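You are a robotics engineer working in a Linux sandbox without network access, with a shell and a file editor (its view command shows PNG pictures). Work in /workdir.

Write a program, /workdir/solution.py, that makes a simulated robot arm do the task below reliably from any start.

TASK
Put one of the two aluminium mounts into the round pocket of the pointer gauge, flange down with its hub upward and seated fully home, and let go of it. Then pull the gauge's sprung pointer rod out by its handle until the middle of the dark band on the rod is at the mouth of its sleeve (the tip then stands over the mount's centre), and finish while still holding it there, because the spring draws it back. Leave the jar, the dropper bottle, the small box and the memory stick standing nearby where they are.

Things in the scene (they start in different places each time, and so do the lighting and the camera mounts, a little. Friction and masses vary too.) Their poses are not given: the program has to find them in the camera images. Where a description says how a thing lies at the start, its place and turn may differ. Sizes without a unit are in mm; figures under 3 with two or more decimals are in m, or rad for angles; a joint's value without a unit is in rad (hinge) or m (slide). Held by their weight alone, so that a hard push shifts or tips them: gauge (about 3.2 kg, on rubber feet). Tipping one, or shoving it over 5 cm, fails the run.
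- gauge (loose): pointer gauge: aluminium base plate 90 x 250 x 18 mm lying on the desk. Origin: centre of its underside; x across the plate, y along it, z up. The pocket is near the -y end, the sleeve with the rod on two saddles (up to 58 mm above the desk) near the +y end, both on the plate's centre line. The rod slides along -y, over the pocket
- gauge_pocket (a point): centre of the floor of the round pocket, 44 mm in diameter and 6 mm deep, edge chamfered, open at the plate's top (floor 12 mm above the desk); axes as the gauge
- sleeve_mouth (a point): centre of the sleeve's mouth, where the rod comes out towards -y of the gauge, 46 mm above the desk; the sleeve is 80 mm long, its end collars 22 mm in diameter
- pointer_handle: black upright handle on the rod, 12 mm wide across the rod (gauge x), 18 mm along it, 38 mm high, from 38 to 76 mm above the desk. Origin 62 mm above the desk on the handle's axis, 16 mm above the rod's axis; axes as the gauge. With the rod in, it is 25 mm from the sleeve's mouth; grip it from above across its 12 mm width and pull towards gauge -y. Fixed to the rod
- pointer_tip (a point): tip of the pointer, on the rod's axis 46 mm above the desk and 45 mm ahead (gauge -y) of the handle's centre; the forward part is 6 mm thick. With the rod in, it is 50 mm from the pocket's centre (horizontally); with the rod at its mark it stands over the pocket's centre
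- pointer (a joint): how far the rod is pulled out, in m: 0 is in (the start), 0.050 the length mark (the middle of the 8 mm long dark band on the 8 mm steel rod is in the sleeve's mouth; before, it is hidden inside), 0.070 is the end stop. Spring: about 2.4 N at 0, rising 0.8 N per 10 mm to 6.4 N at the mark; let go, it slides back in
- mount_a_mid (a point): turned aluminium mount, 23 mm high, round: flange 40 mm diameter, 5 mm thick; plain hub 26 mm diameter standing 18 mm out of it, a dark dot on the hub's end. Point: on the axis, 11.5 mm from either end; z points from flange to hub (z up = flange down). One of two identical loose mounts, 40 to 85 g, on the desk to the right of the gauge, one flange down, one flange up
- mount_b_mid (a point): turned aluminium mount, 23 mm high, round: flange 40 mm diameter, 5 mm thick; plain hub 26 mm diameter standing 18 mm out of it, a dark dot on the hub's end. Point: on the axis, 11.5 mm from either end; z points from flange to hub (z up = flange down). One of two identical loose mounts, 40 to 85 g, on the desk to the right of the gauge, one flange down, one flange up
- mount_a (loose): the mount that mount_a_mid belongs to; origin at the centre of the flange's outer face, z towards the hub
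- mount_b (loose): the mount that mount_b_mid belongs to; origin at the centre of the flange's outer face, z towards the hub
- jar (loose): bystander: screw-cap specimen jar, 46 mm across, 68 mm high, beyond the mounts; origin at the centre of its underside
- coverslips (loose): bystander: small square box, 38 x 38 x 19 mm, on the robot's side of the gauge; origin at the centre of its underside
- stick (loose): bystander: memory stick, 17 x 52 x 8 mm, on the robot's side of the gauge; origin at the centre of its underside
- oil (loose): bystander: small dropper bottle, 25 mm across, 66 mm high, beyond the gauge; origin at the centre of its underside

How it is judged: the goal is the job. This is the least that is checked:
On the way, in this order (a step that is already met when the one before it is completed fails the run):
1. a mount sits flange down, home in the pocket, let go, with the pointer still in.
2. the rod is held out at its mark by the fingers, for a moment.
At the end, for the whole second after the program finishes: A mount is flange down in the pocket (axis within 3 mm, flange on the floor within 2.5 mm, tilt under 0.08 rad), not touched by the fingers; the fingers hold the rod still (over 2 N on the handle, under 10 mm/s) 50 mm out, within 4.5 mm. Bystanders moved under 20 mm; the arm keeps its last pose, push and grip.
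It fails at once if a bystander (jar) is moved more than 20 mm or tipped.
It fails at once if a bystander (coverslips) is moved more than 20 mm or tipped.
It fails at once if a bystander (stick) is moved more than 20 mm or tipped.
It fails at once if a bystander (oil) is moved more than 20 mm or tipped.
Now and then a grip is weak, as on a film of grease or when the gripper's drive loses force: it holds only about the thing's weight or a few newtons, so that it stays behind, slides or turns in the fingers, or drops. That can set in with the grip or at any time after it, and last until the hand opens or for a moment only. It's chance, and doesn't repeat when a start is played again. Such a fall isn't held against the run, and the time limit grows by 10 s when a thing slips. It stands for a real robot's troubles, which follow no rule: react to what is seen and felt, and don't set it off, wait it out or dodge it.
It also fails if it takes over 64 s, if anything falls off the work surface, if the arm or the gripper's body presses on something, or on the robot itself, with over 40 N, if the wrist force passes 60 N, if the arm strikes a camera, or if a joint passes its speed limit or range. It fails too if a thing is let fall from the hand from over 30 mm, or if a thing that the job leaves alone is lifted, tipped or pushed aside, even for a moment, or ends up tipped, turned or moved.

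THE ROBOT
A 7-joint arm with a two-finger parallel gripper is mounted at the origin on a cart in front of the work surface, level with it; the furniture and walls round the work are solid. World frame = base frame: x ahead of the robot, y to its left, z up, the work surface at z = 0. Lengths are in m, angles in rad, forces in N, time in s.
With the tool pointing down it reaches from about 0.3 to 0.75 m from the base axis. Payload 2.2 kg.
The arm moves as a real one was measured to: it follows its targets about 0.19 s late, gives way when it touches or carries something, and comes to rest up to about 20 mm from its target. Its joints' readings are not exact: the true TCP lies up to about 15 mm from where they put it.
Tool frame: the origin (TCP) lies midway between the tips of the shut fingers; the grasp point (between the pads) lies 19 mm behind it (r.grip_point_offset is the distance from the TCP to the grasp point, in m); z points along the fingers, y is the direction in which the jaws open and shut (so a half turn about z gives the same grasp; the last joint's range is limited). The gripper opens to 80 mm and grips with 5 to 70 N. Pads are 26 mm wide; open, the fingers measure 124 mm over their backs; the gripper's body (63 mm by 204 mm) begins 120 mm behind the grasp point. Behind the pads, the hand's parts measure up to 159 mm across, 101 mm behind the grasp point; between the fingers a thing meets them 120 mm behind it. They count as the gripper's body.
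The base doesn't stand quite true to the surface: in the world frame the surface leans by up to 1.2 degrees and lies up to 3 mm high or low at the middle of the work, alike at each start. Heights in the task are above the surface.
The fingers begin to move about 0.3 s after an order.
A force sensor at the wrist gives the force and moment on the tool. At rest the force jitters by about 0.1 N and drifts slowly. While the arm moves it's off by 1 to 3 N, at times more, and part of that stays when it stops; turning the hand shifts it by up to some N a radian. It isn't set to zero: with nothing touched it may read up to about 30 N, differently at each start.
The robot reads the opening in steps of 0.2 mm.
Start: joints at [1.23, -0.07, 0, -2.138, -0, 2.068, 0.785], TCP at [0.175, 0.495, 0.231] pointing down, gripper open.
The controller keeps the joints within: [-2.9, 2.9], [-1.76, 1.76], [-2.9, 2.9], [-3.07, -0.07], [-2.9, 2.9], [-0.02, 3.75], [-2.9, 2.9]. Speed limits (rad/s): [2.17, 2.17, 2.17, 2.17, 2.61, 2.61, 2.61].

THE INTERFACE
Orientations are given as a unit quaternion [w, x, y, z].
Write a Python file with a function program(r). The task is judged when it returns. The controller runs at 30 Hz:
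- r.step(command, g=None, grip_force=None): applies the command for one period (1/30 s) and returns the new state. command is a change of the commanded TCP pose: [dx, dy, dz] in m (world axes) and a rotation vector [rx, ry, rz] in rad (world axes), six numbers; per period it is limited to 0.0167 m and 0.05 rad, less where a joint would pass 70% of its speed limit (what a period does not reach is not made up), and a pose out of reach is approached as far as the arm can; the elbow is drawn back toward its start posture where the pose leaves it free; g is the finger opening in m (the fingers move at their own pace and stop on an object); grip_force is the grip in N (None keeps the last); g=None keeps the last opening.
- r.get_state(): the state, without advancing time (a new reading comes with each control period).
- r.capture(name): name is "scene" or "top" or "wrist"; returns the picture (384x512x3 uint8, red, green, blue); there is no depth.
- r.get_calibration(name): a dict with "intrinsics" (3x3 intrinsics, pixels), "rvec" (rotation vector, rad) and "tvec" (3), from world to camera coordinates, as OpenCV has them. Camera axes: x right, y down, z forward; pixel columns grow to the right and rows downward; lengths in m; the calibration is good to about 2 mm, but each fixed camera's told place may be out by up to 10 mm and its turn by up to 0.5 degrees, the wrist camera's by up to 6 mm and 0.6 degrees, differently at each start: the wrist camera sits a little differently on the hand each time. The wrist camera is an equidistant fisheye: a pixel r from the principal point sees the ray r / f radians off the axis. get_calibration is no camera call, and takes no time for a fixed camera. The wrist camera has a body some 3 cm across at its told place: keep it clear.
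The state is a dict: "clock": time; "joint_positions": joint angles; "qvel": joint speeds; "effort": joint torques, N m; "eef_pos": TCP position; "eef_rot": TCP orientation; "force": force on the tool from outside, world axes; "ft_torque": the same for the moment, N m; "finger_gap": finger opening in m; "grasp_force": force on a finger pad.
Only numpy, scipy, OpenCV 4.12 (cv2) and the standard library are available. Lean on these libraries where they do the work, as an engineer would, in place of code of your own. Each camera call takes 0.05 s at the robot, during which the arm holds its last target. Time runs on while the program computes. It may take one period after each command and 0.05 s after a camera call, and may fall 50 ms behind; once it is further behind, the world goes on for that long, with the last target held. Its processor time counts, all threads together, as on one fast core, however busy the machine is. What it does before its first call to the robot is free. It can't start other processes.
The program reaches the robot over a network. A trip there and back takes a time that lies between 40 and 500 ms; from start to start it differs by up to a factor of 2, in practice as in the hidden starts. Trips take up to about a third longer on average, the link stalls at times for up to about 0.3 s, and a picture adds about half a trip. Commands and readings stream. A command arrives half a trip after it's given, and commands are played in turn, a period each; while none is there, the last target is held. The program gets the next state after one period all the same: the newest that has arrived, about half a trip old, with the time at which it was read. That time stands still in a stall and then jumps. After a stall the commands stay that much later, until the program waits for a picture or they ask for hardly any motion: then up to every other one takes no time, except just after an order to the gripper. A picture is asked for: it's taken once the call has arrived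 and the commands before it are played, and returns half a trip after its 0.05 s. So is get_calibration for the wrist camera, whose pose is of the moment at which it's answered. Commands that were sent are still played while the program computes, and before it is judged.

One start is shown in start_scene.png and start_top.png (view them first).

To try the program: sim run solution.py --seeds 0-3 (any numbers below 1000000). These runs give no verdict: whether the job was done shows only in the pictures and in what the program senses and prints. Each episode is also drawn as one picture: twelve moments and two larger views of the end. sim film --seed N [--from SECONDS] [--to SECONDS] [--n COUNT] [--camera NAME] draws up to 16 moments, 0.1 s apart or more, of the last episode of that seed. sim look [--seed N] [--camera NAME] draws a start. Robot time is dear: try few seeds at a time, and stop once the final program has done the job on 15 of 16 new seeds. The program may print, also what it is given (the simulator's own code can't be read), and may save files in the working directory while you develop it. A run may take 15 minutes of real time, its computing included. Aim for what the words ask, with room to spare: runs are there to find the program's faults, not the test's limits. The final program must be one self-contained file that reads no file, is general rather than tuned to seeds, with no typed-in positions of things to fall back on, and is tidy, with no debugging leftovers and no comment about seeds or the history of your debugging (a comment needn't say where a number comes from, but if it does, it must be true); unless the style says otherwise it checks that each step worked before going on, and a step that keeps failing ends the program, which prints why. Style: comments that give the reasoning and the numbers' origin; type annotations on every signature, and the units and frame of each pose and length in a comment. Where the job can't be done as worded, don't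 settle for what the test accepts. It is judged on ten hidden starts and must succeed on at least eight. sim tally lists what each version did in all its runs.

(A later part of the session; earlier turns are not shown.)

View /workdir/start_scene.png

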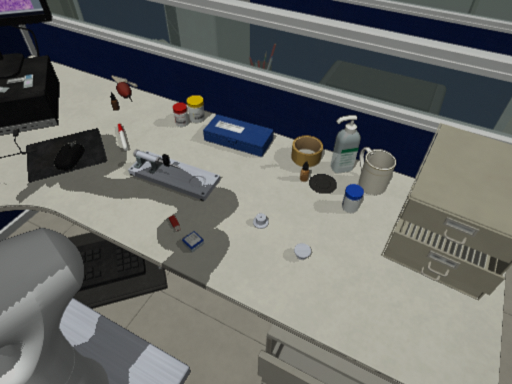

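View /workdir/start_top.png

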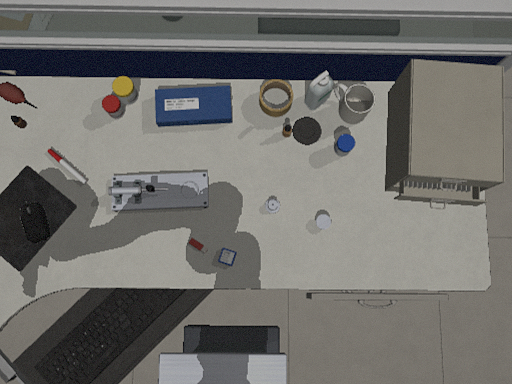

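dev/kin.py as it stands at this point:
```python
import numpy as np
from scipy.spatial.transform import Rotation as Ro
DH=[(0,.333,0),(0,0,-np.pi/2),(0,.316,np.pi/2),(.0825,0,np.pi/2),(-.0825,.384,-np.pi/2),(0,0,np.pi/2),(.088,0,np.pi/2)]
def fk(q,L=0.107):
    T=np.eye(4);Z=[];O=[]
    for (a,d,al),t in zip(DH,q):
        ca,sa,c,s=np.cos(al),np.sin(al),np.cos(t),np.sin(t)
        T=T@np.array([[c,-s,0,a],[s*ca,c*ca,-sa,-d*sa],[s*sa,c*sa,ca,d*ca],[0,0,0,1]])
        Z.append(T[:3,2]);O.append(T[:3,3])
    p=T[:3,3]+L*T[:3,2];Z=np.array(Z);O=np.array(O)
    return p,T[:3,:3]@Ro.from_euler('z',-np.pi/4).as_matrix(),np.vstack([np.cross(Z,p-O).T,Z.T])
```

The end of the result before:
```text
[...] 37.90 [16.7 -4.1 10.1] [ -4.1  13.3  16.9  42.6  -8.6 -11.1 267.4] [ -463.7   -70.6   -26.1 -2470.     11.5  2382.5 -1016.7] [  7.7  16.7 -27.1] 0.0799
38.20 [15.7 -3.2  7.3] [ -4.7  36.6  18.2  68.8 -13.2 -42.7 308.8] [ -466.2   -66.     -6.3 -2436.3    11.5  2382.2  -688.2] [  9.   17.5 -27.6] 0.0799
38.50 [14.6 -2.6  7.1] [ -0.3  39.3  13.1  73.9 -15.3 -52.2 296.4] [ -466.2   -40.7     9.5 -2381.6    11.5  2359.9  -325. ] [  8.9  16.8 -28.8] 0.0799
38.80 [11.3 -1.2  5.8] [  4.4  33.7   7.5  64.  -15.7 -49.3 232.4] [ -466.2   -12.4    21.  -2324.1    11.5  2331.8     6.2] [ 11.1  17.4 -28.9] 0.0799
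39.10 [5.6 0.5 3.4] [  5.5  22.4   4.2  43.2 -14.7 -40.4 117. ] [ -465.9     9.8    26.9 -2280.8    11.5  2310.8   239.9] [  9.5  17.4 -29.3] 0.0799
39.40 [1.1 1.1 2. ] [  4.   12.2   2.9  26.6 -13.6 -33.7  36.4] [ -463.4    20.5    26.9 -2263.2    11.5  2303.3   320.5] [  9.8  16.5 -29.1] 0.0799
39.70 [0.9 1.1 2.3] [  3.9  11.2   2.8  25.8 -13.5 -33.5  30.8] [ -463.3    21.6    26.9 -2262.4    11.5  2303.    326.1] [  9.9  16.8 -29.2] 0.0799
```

```bash
cd /workdir; cat > /tmp/v3.py <<'E'
import pickle,cv2,numpy as np
D=pickle.load(open('data/e1.pkl','rb'))
def crop(i,x0,y0,w,h,s): return cv2.resize(D['shots'][i][1][y0:y0+h,x0:x0+w,::-1],None,fx=s,fy=s,interpolation=cv2.INTER_CUBIC)
a=np.hstack([crop(4,180,0,200,250,4),crop(3,200,50,160,250,4)])
b=np.hstack([crop(7,237,80,80,80,6),crop(0,250,152,80,80,6),crop(9,215,195,80,80,6)])
cv2.imwrite('/tmp/m.png',np.vstack([a,b]))
E
python3 /tmp/v3.py; mkdir -p data/top; for s in $(seq 0 39); do f=$(sim look --seed $s --camera top | awk '{print $2}'); cp $f data/top/$(printf %02d $s).png; done; python3 - <<'E'
import cv2,numpy as np,glob
ims=[cv2.imread(f)[70:300,70:410] for f in sorted(glob.glob('/workdir/data/top/*.png'))]
cv2.imwrite('/tmp/m2.png',np.vstack([np.hstack(ims[i:i+5]) for i in range(0,40,5)]))
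E
```

View /tmp/m.png

View /tmp/m2.png

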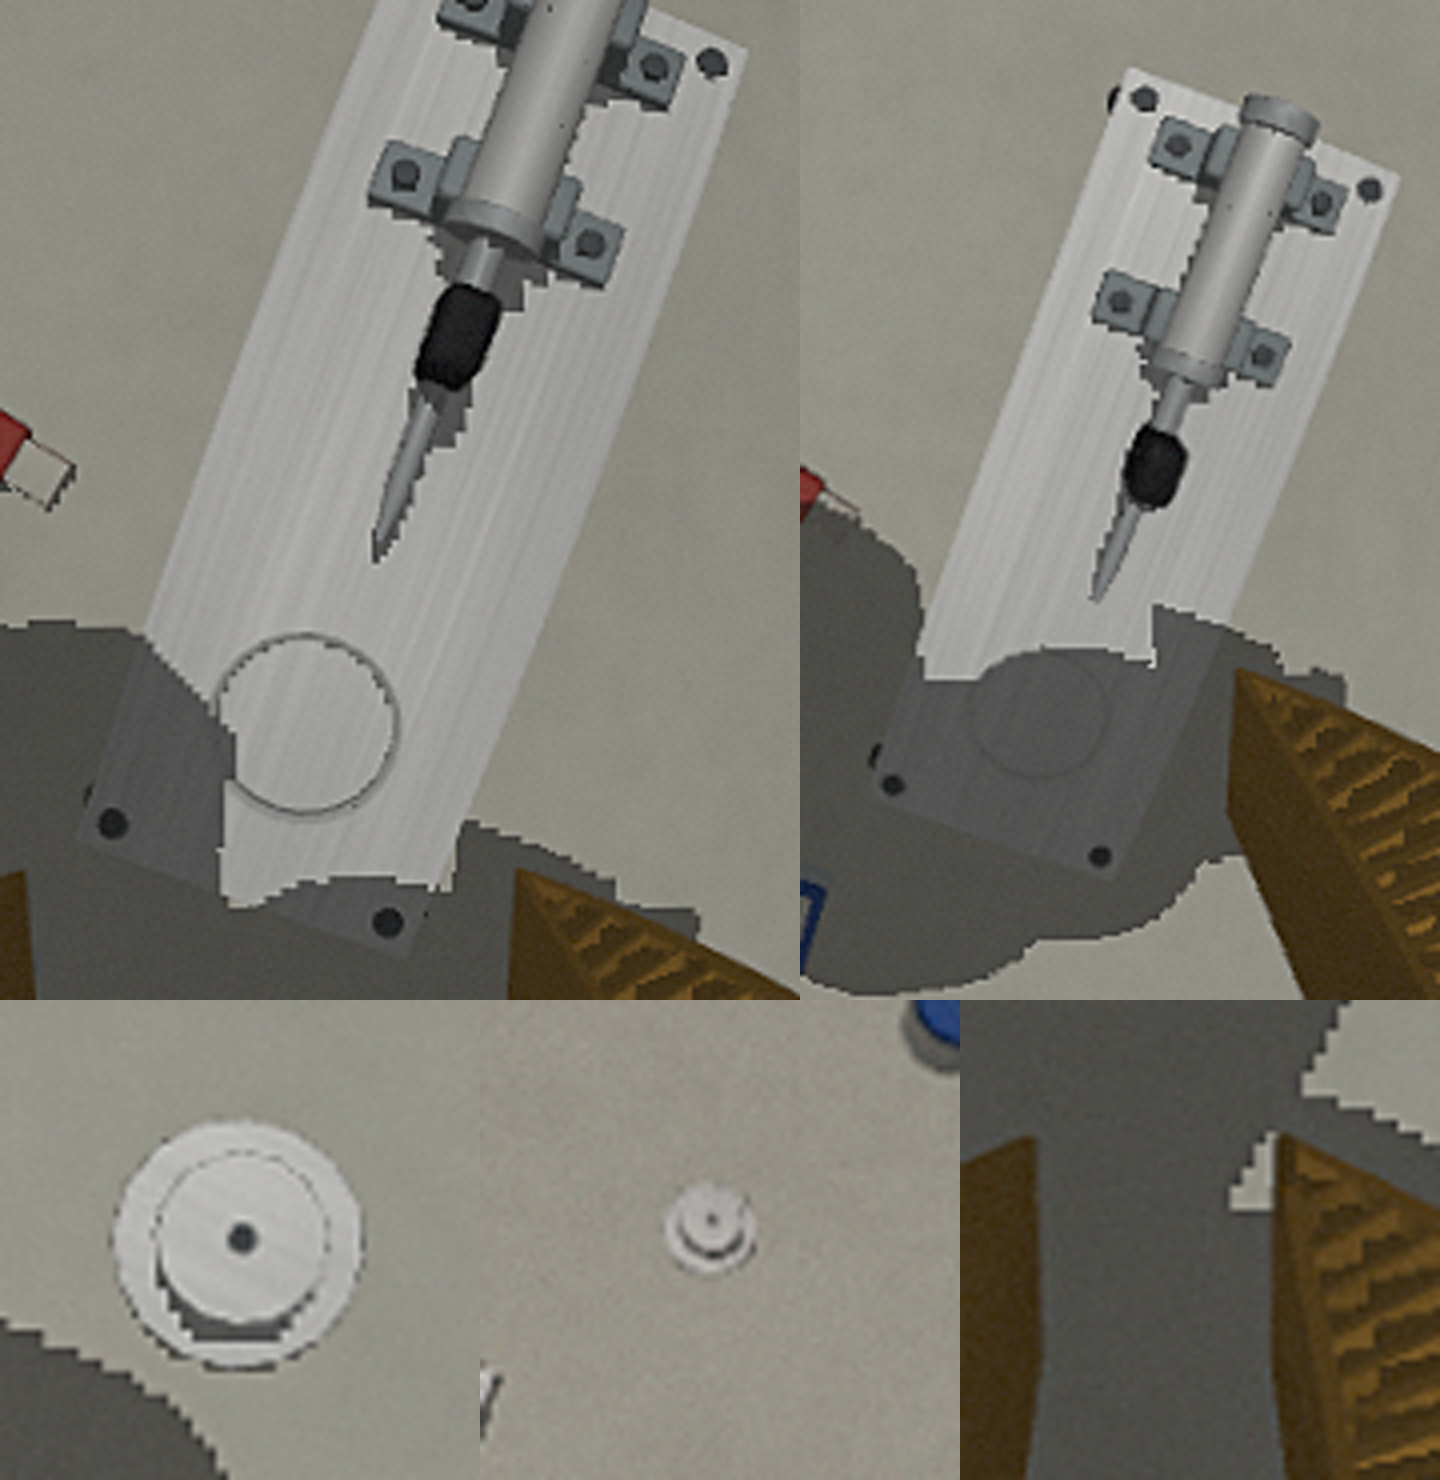

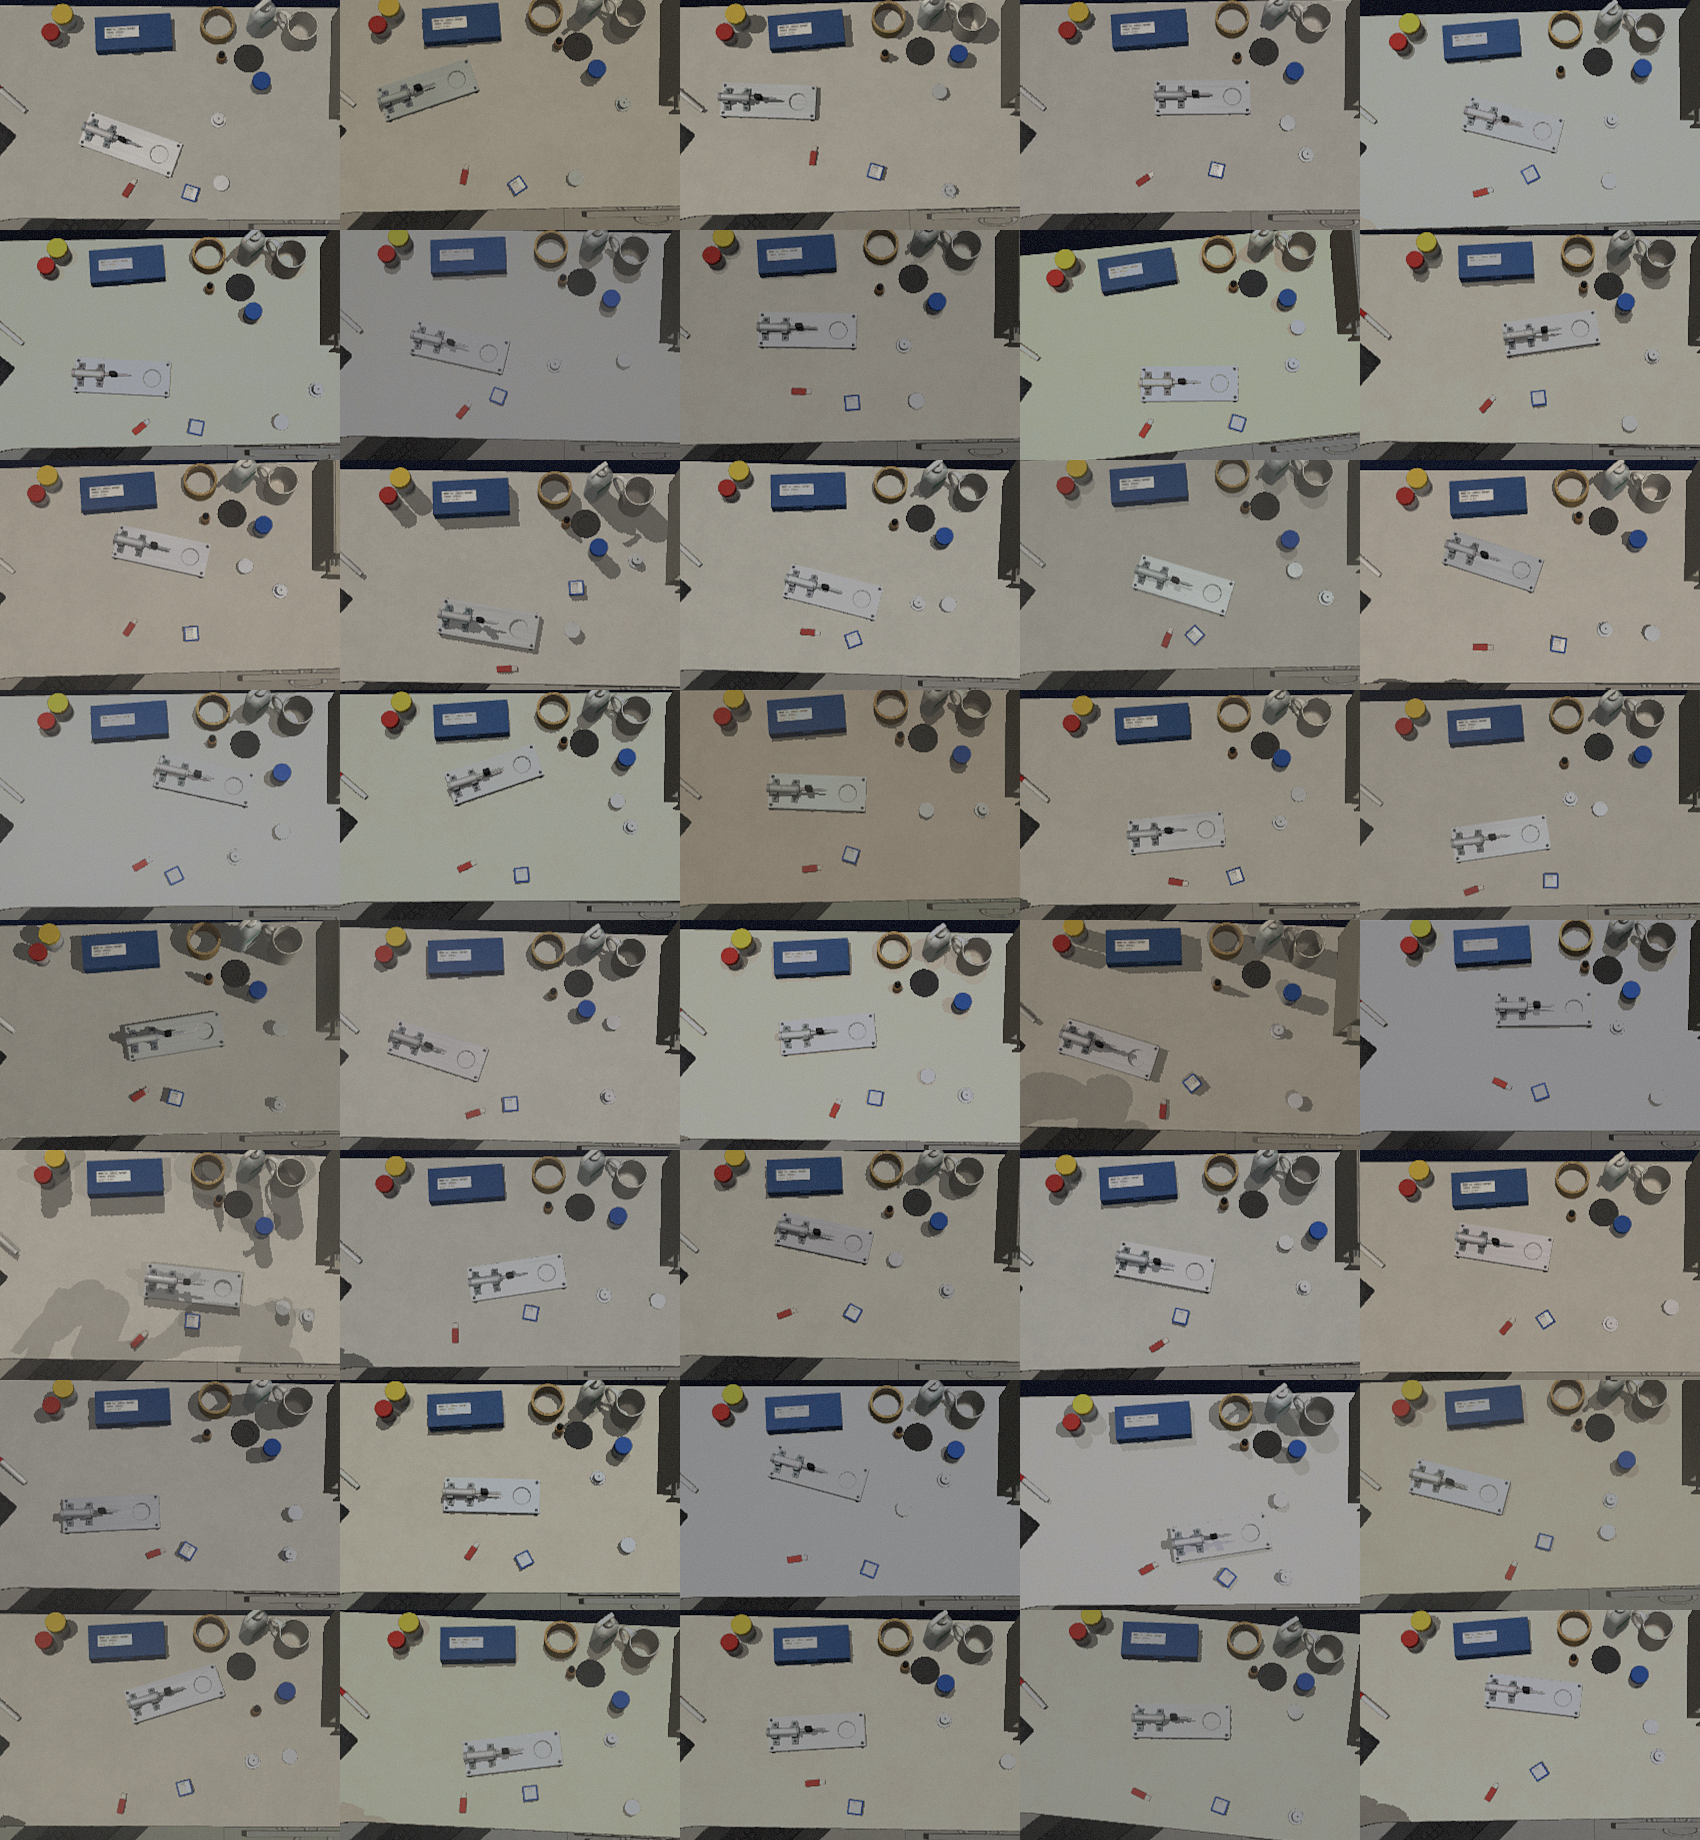

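```bash
cd /workdir; cat > /tmp/v4.py <<'E'
import pickle,cv2,numpy as np
from scipy.spatial.transform import Rotation as Ro
from scipy.optimize import least_squares
np.set_printoptions(precision=2,suppress=True,linewidth=170)
D=pickle.load(open('data/e1.pkl','rb'))
def proj(c,P,fs=1):
    X=Ro.from_rotvec(c['rvec']).apply(P)+c['tvec'];K=c['intrinsics']
    r=np.hypot(X[:,0],X[:,1]);th=np.arctan2(r,X[:,2])
    return X[:,:2]*(th/r*K[0,0]*fs)[:,None]+K[:2,2]
def back(c,uv,z):
    K=c['intrinsics'];d=(np.array(uv,float)-K[:2,2])/K[0,0];th=np.linalg.norm(d,axis=1)
    v=np.c_[d*(np.sin(th)/th)[:,None],np.cos(th)];R=Ro.from_rotvec(c['rvec']).inv();o=-R.apply(c['tvec']);v=R.apply(v)
    return o+v*((z-o[2])/v[:,2])[:,None]
c=D['shots'][3][2]
corn=np.array([[1128,67],[1400,176],[1115,882],[868,795]]);corn=(corn-[800,0]+.5)/4-.5+[200,50]
M=np.array([[-45,125,18],[45,125,18],[45,-125,18],[-45,-125,18]])*1e-3
print(back(c,corn,.018)*1e3)
f=lambda x:np.r_[(proj(c,Ro.from_rotvec(x[3:]).apply(M)+x[:3])-corn).ravel(),x[3:5]*30]
s=least_squares(f,[.48,.06,0,0,0,-.35]);x=s.x;print(x*1e3,s.fun)
out=[]
for i in (3,4,5):
    n,im,c,st=D['shots'][i]
    u,v=np.meshgrid(np.arange(-60,60,.2),np.arange(140,-140,-.2))
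    P=Ro.from_rotvec(x[3:]).apply(np.c_[u.ravel(),v.ravel(),np.full(u.size,18)]*1e-3)+x[:3]
    m=proj(c,P).reshape(*u.shape,2).astype('f4')
    o=cv2.remap(im[...,::-1],m[...,0],m[...,1],cv2.INTER_CUBIC).copy()
    for sx in(-37,37):
        for sy in (-117,117): cv2.circle(o,(int((sx+60)*5),int((140-sy)*5)),20,(0,0,255))
    cv2.circle(o,(300,int((140+80)*5)),110,(0,0,255));cv2.rectangle(o,(75,75),(525,1325),(0,255,0))
    out.append(o)
cv2.imwrite('/tmp/m.png',np.hstack(out))
c=D['shots'][0][2]
def bp(uv,z):
    K=c['intrinsics'];R=Ro.from_rotvec(c['rvec']).inv();o=-R.apply(c['tvec']);v=R.apply(np.linalg.inv(K)@[*uv,1]);return o+v*(z-o[2])/v[2]
print('soap',bp((328,100),0)*1e3,bp((335,72),.17)*1e3,'cab',bp((400,186),0)*1e3,bp((420,180),.28)*1e3,'mount',bp((288,190),.02)*1e3,'edge',bp((300,288),0)*1e3,bp((300,77),0)*1e3, bp((70,200),0)*1e3)
E
python3 /tmp/v4.py
```

View /tmp/m.png

```text
[[511.79 215.71  18.  ]
 [597.55 184.57  18.  ]
 [509.57 -53.46  18.  ]
 [425.29 -19.56  18.  ]]
[ 510.96   82.32    3.21   -2.62  -18.77 -354.  ] [ 0.16 -0.01 -0.04  0.06  0.2  -0.54 -0.36  0.47 -0.08 -0.56]
soap [ 817.98 -245.91    0.  ] [ 822.83 -240.07  170.  ] cab [ 579.68 -428.17    0.  ] [ 532.53 -392.48  280.  ] mount [ 564.64 -133.22   20.  ] edge [ 317.04 -161.68    0.  ] [ 884.48 -171.06    0.  ] [541.84 432.3    0.  ]
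```

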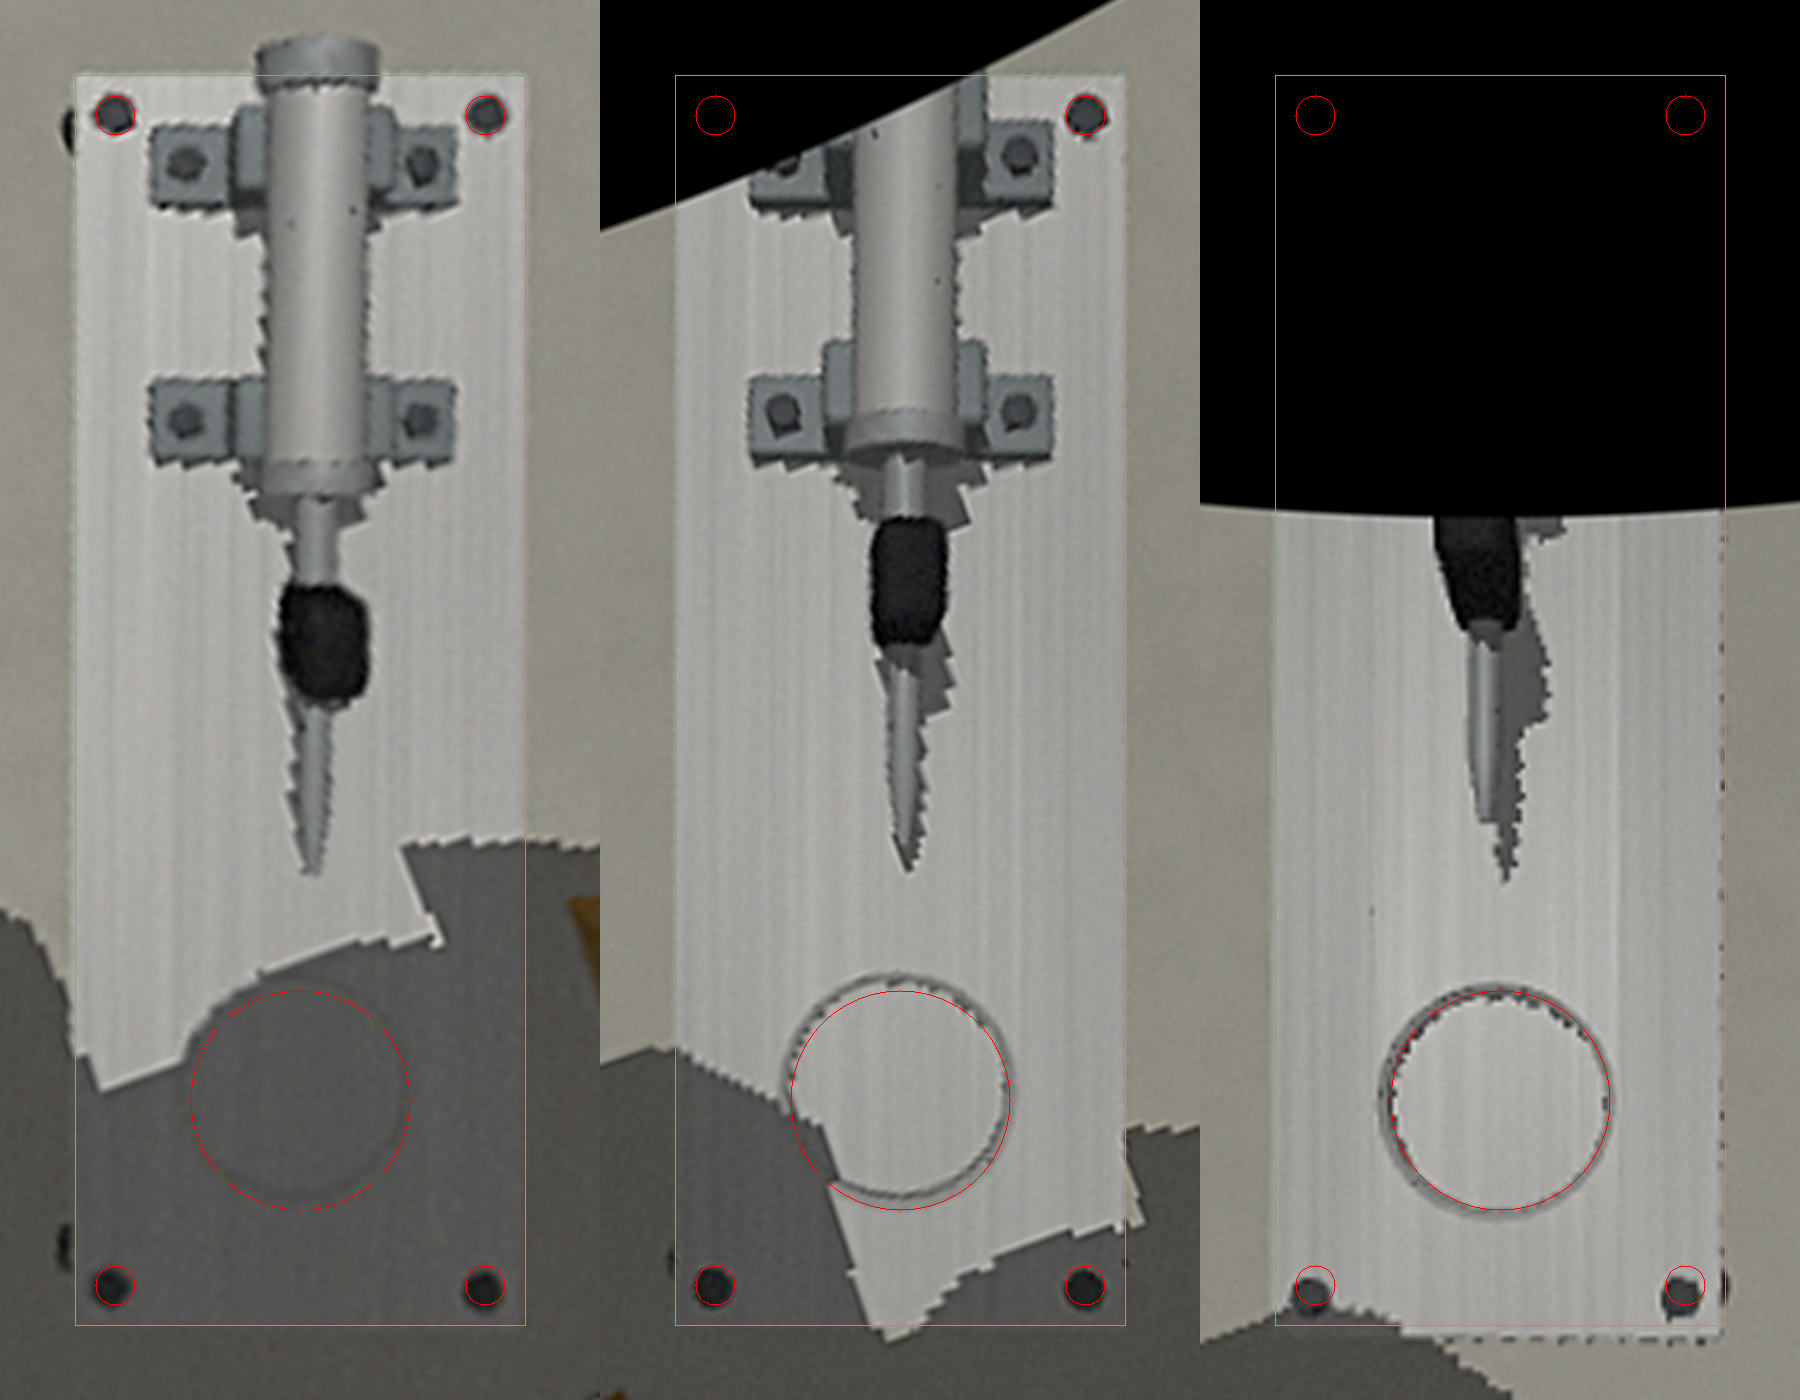

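```bash
cd /workdir; cat > dev/armmodel.py <<'E'
import numpy as np,collections
from kin import *
LL=.3123
Q0=np.array([1.23,-0.07,0,-2.138,0,2.068,0.785])
class Model:
    def __init__(s,dp,dm,tau,kn,delay,q=None):
        s.dp,s.dm,s.tau,s.kn,s.delay=dp,dm,tau,kn,delay
        s.q=(Q0 if q is None else q).copy();s.qt=s.q.copy();s.p,s.R,_=fk(s.q,LL);s.h=collections.deque([s.q.copy()]*8,8);s.t=0;s.v=np.zeros(7)
    def target(s,d):
        s.p=s.p+d[:3];s.R=Ro.from_rotvec(d[3:]).as_matrix()@s.R
        for i in range(2):
            p,R,J=fk(s.qt,LL);Jp=np.linalg.pinv(J)
            s.qt=s.qt+Jp@np.r_[s.p-p,Ro.from_matrix(s.R@R.T).as_rotvec()]+(i==0)*s.kn*(np.eye(7)-Jp@J)@(Q0-s.qt)
        return s.qt
    def dyn(s,qt,ext=0):
        s.h.appendleft(qt.copy());k=int(s.delay);f=s.delay-k;e=s.h[k]*(1-f)+s.h[k+1]*f-s.q+ext
        s.v=(e-np.clip(e,-s.dm,s.dp))*(1-np.exp(-1/30/s.tau))*30;s.q=s.q+s.v/30;s.t+=1/30
        return s.q
    def step(s,d,g=None,grip_force=None):
        s.dyn(s.target(np.asarray(d)));return s.get_state()
    def get_state(s):
        p,R,J=fk(s.q,LL);x=Ro.from_matrix(R).as_quat()
        return dict(clock=s.t,joint_positions=s.q.copy(),qvel=s.v,eef_pos=p,eef_rot=np.r_[x[3],x[:3]],force=np.zeros(3),finger_gap=.08,grasp_force=0)
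E
cat > dev/fitarm.py <<'E'
import pickle
from armmodel import *
from scipy.optimize import least_squares
np.set_printoptions(precision=3,suppress=True,linewidth=170)
L=pickle.load(open('../data/e1.pkl','rb'))['log']
Q=np.array([l[2]['joint_positions'] for l in L])
# joint targets: the pose is known; the elbow angle is taken from the measured joints a few periods later
QT=[]
for k,l in enumerate(L):
    qn=Q[min(k+4,len(L)-1)];q=qn.copy()
    for i in range(4):
        p,R,J=fk(q,LL);q=q+np.linalg.pinv(J)@np.r_[l[0]-p,(Ro.from_quat(l[1])*Ro.from_matrix(R).inv()).as_rotvec()]
    QT.append(q)
def f(x):
    m=Model(x[:7],x[7:14],x[14:21],0,x[21],Q[0]);return (np.array([m.dyn(q) for q in QT])-Q).ravel()*1e3
x=least_squares(f,np.r_[[.003,.01,.003,.02,.015,.03,.02]*2,[.1]*7,2.3],loss='soft_l1',x_scale=np.r_[[.01]*14,[.05]*7,1]).x
print(x[:7]*1e3,x[7:14]*1e3,x[14:],f(x).reshape(-1,7).std(0));np.save('arm.npy',x)
E
cd dev; python3 fitarm.py
```

```text
[ 6.619  0.667 -2.812 18.356 15.117 32.955 32.98 ] [-1.3   26.725  6.664 29.019 16.609 30.453 21.958] [0.027 0.172 0.055 0.127 0.034 0.059 0.063 5.258] [3.536 8.259 4.151 9.321 2.315 4.518 4.159]
```

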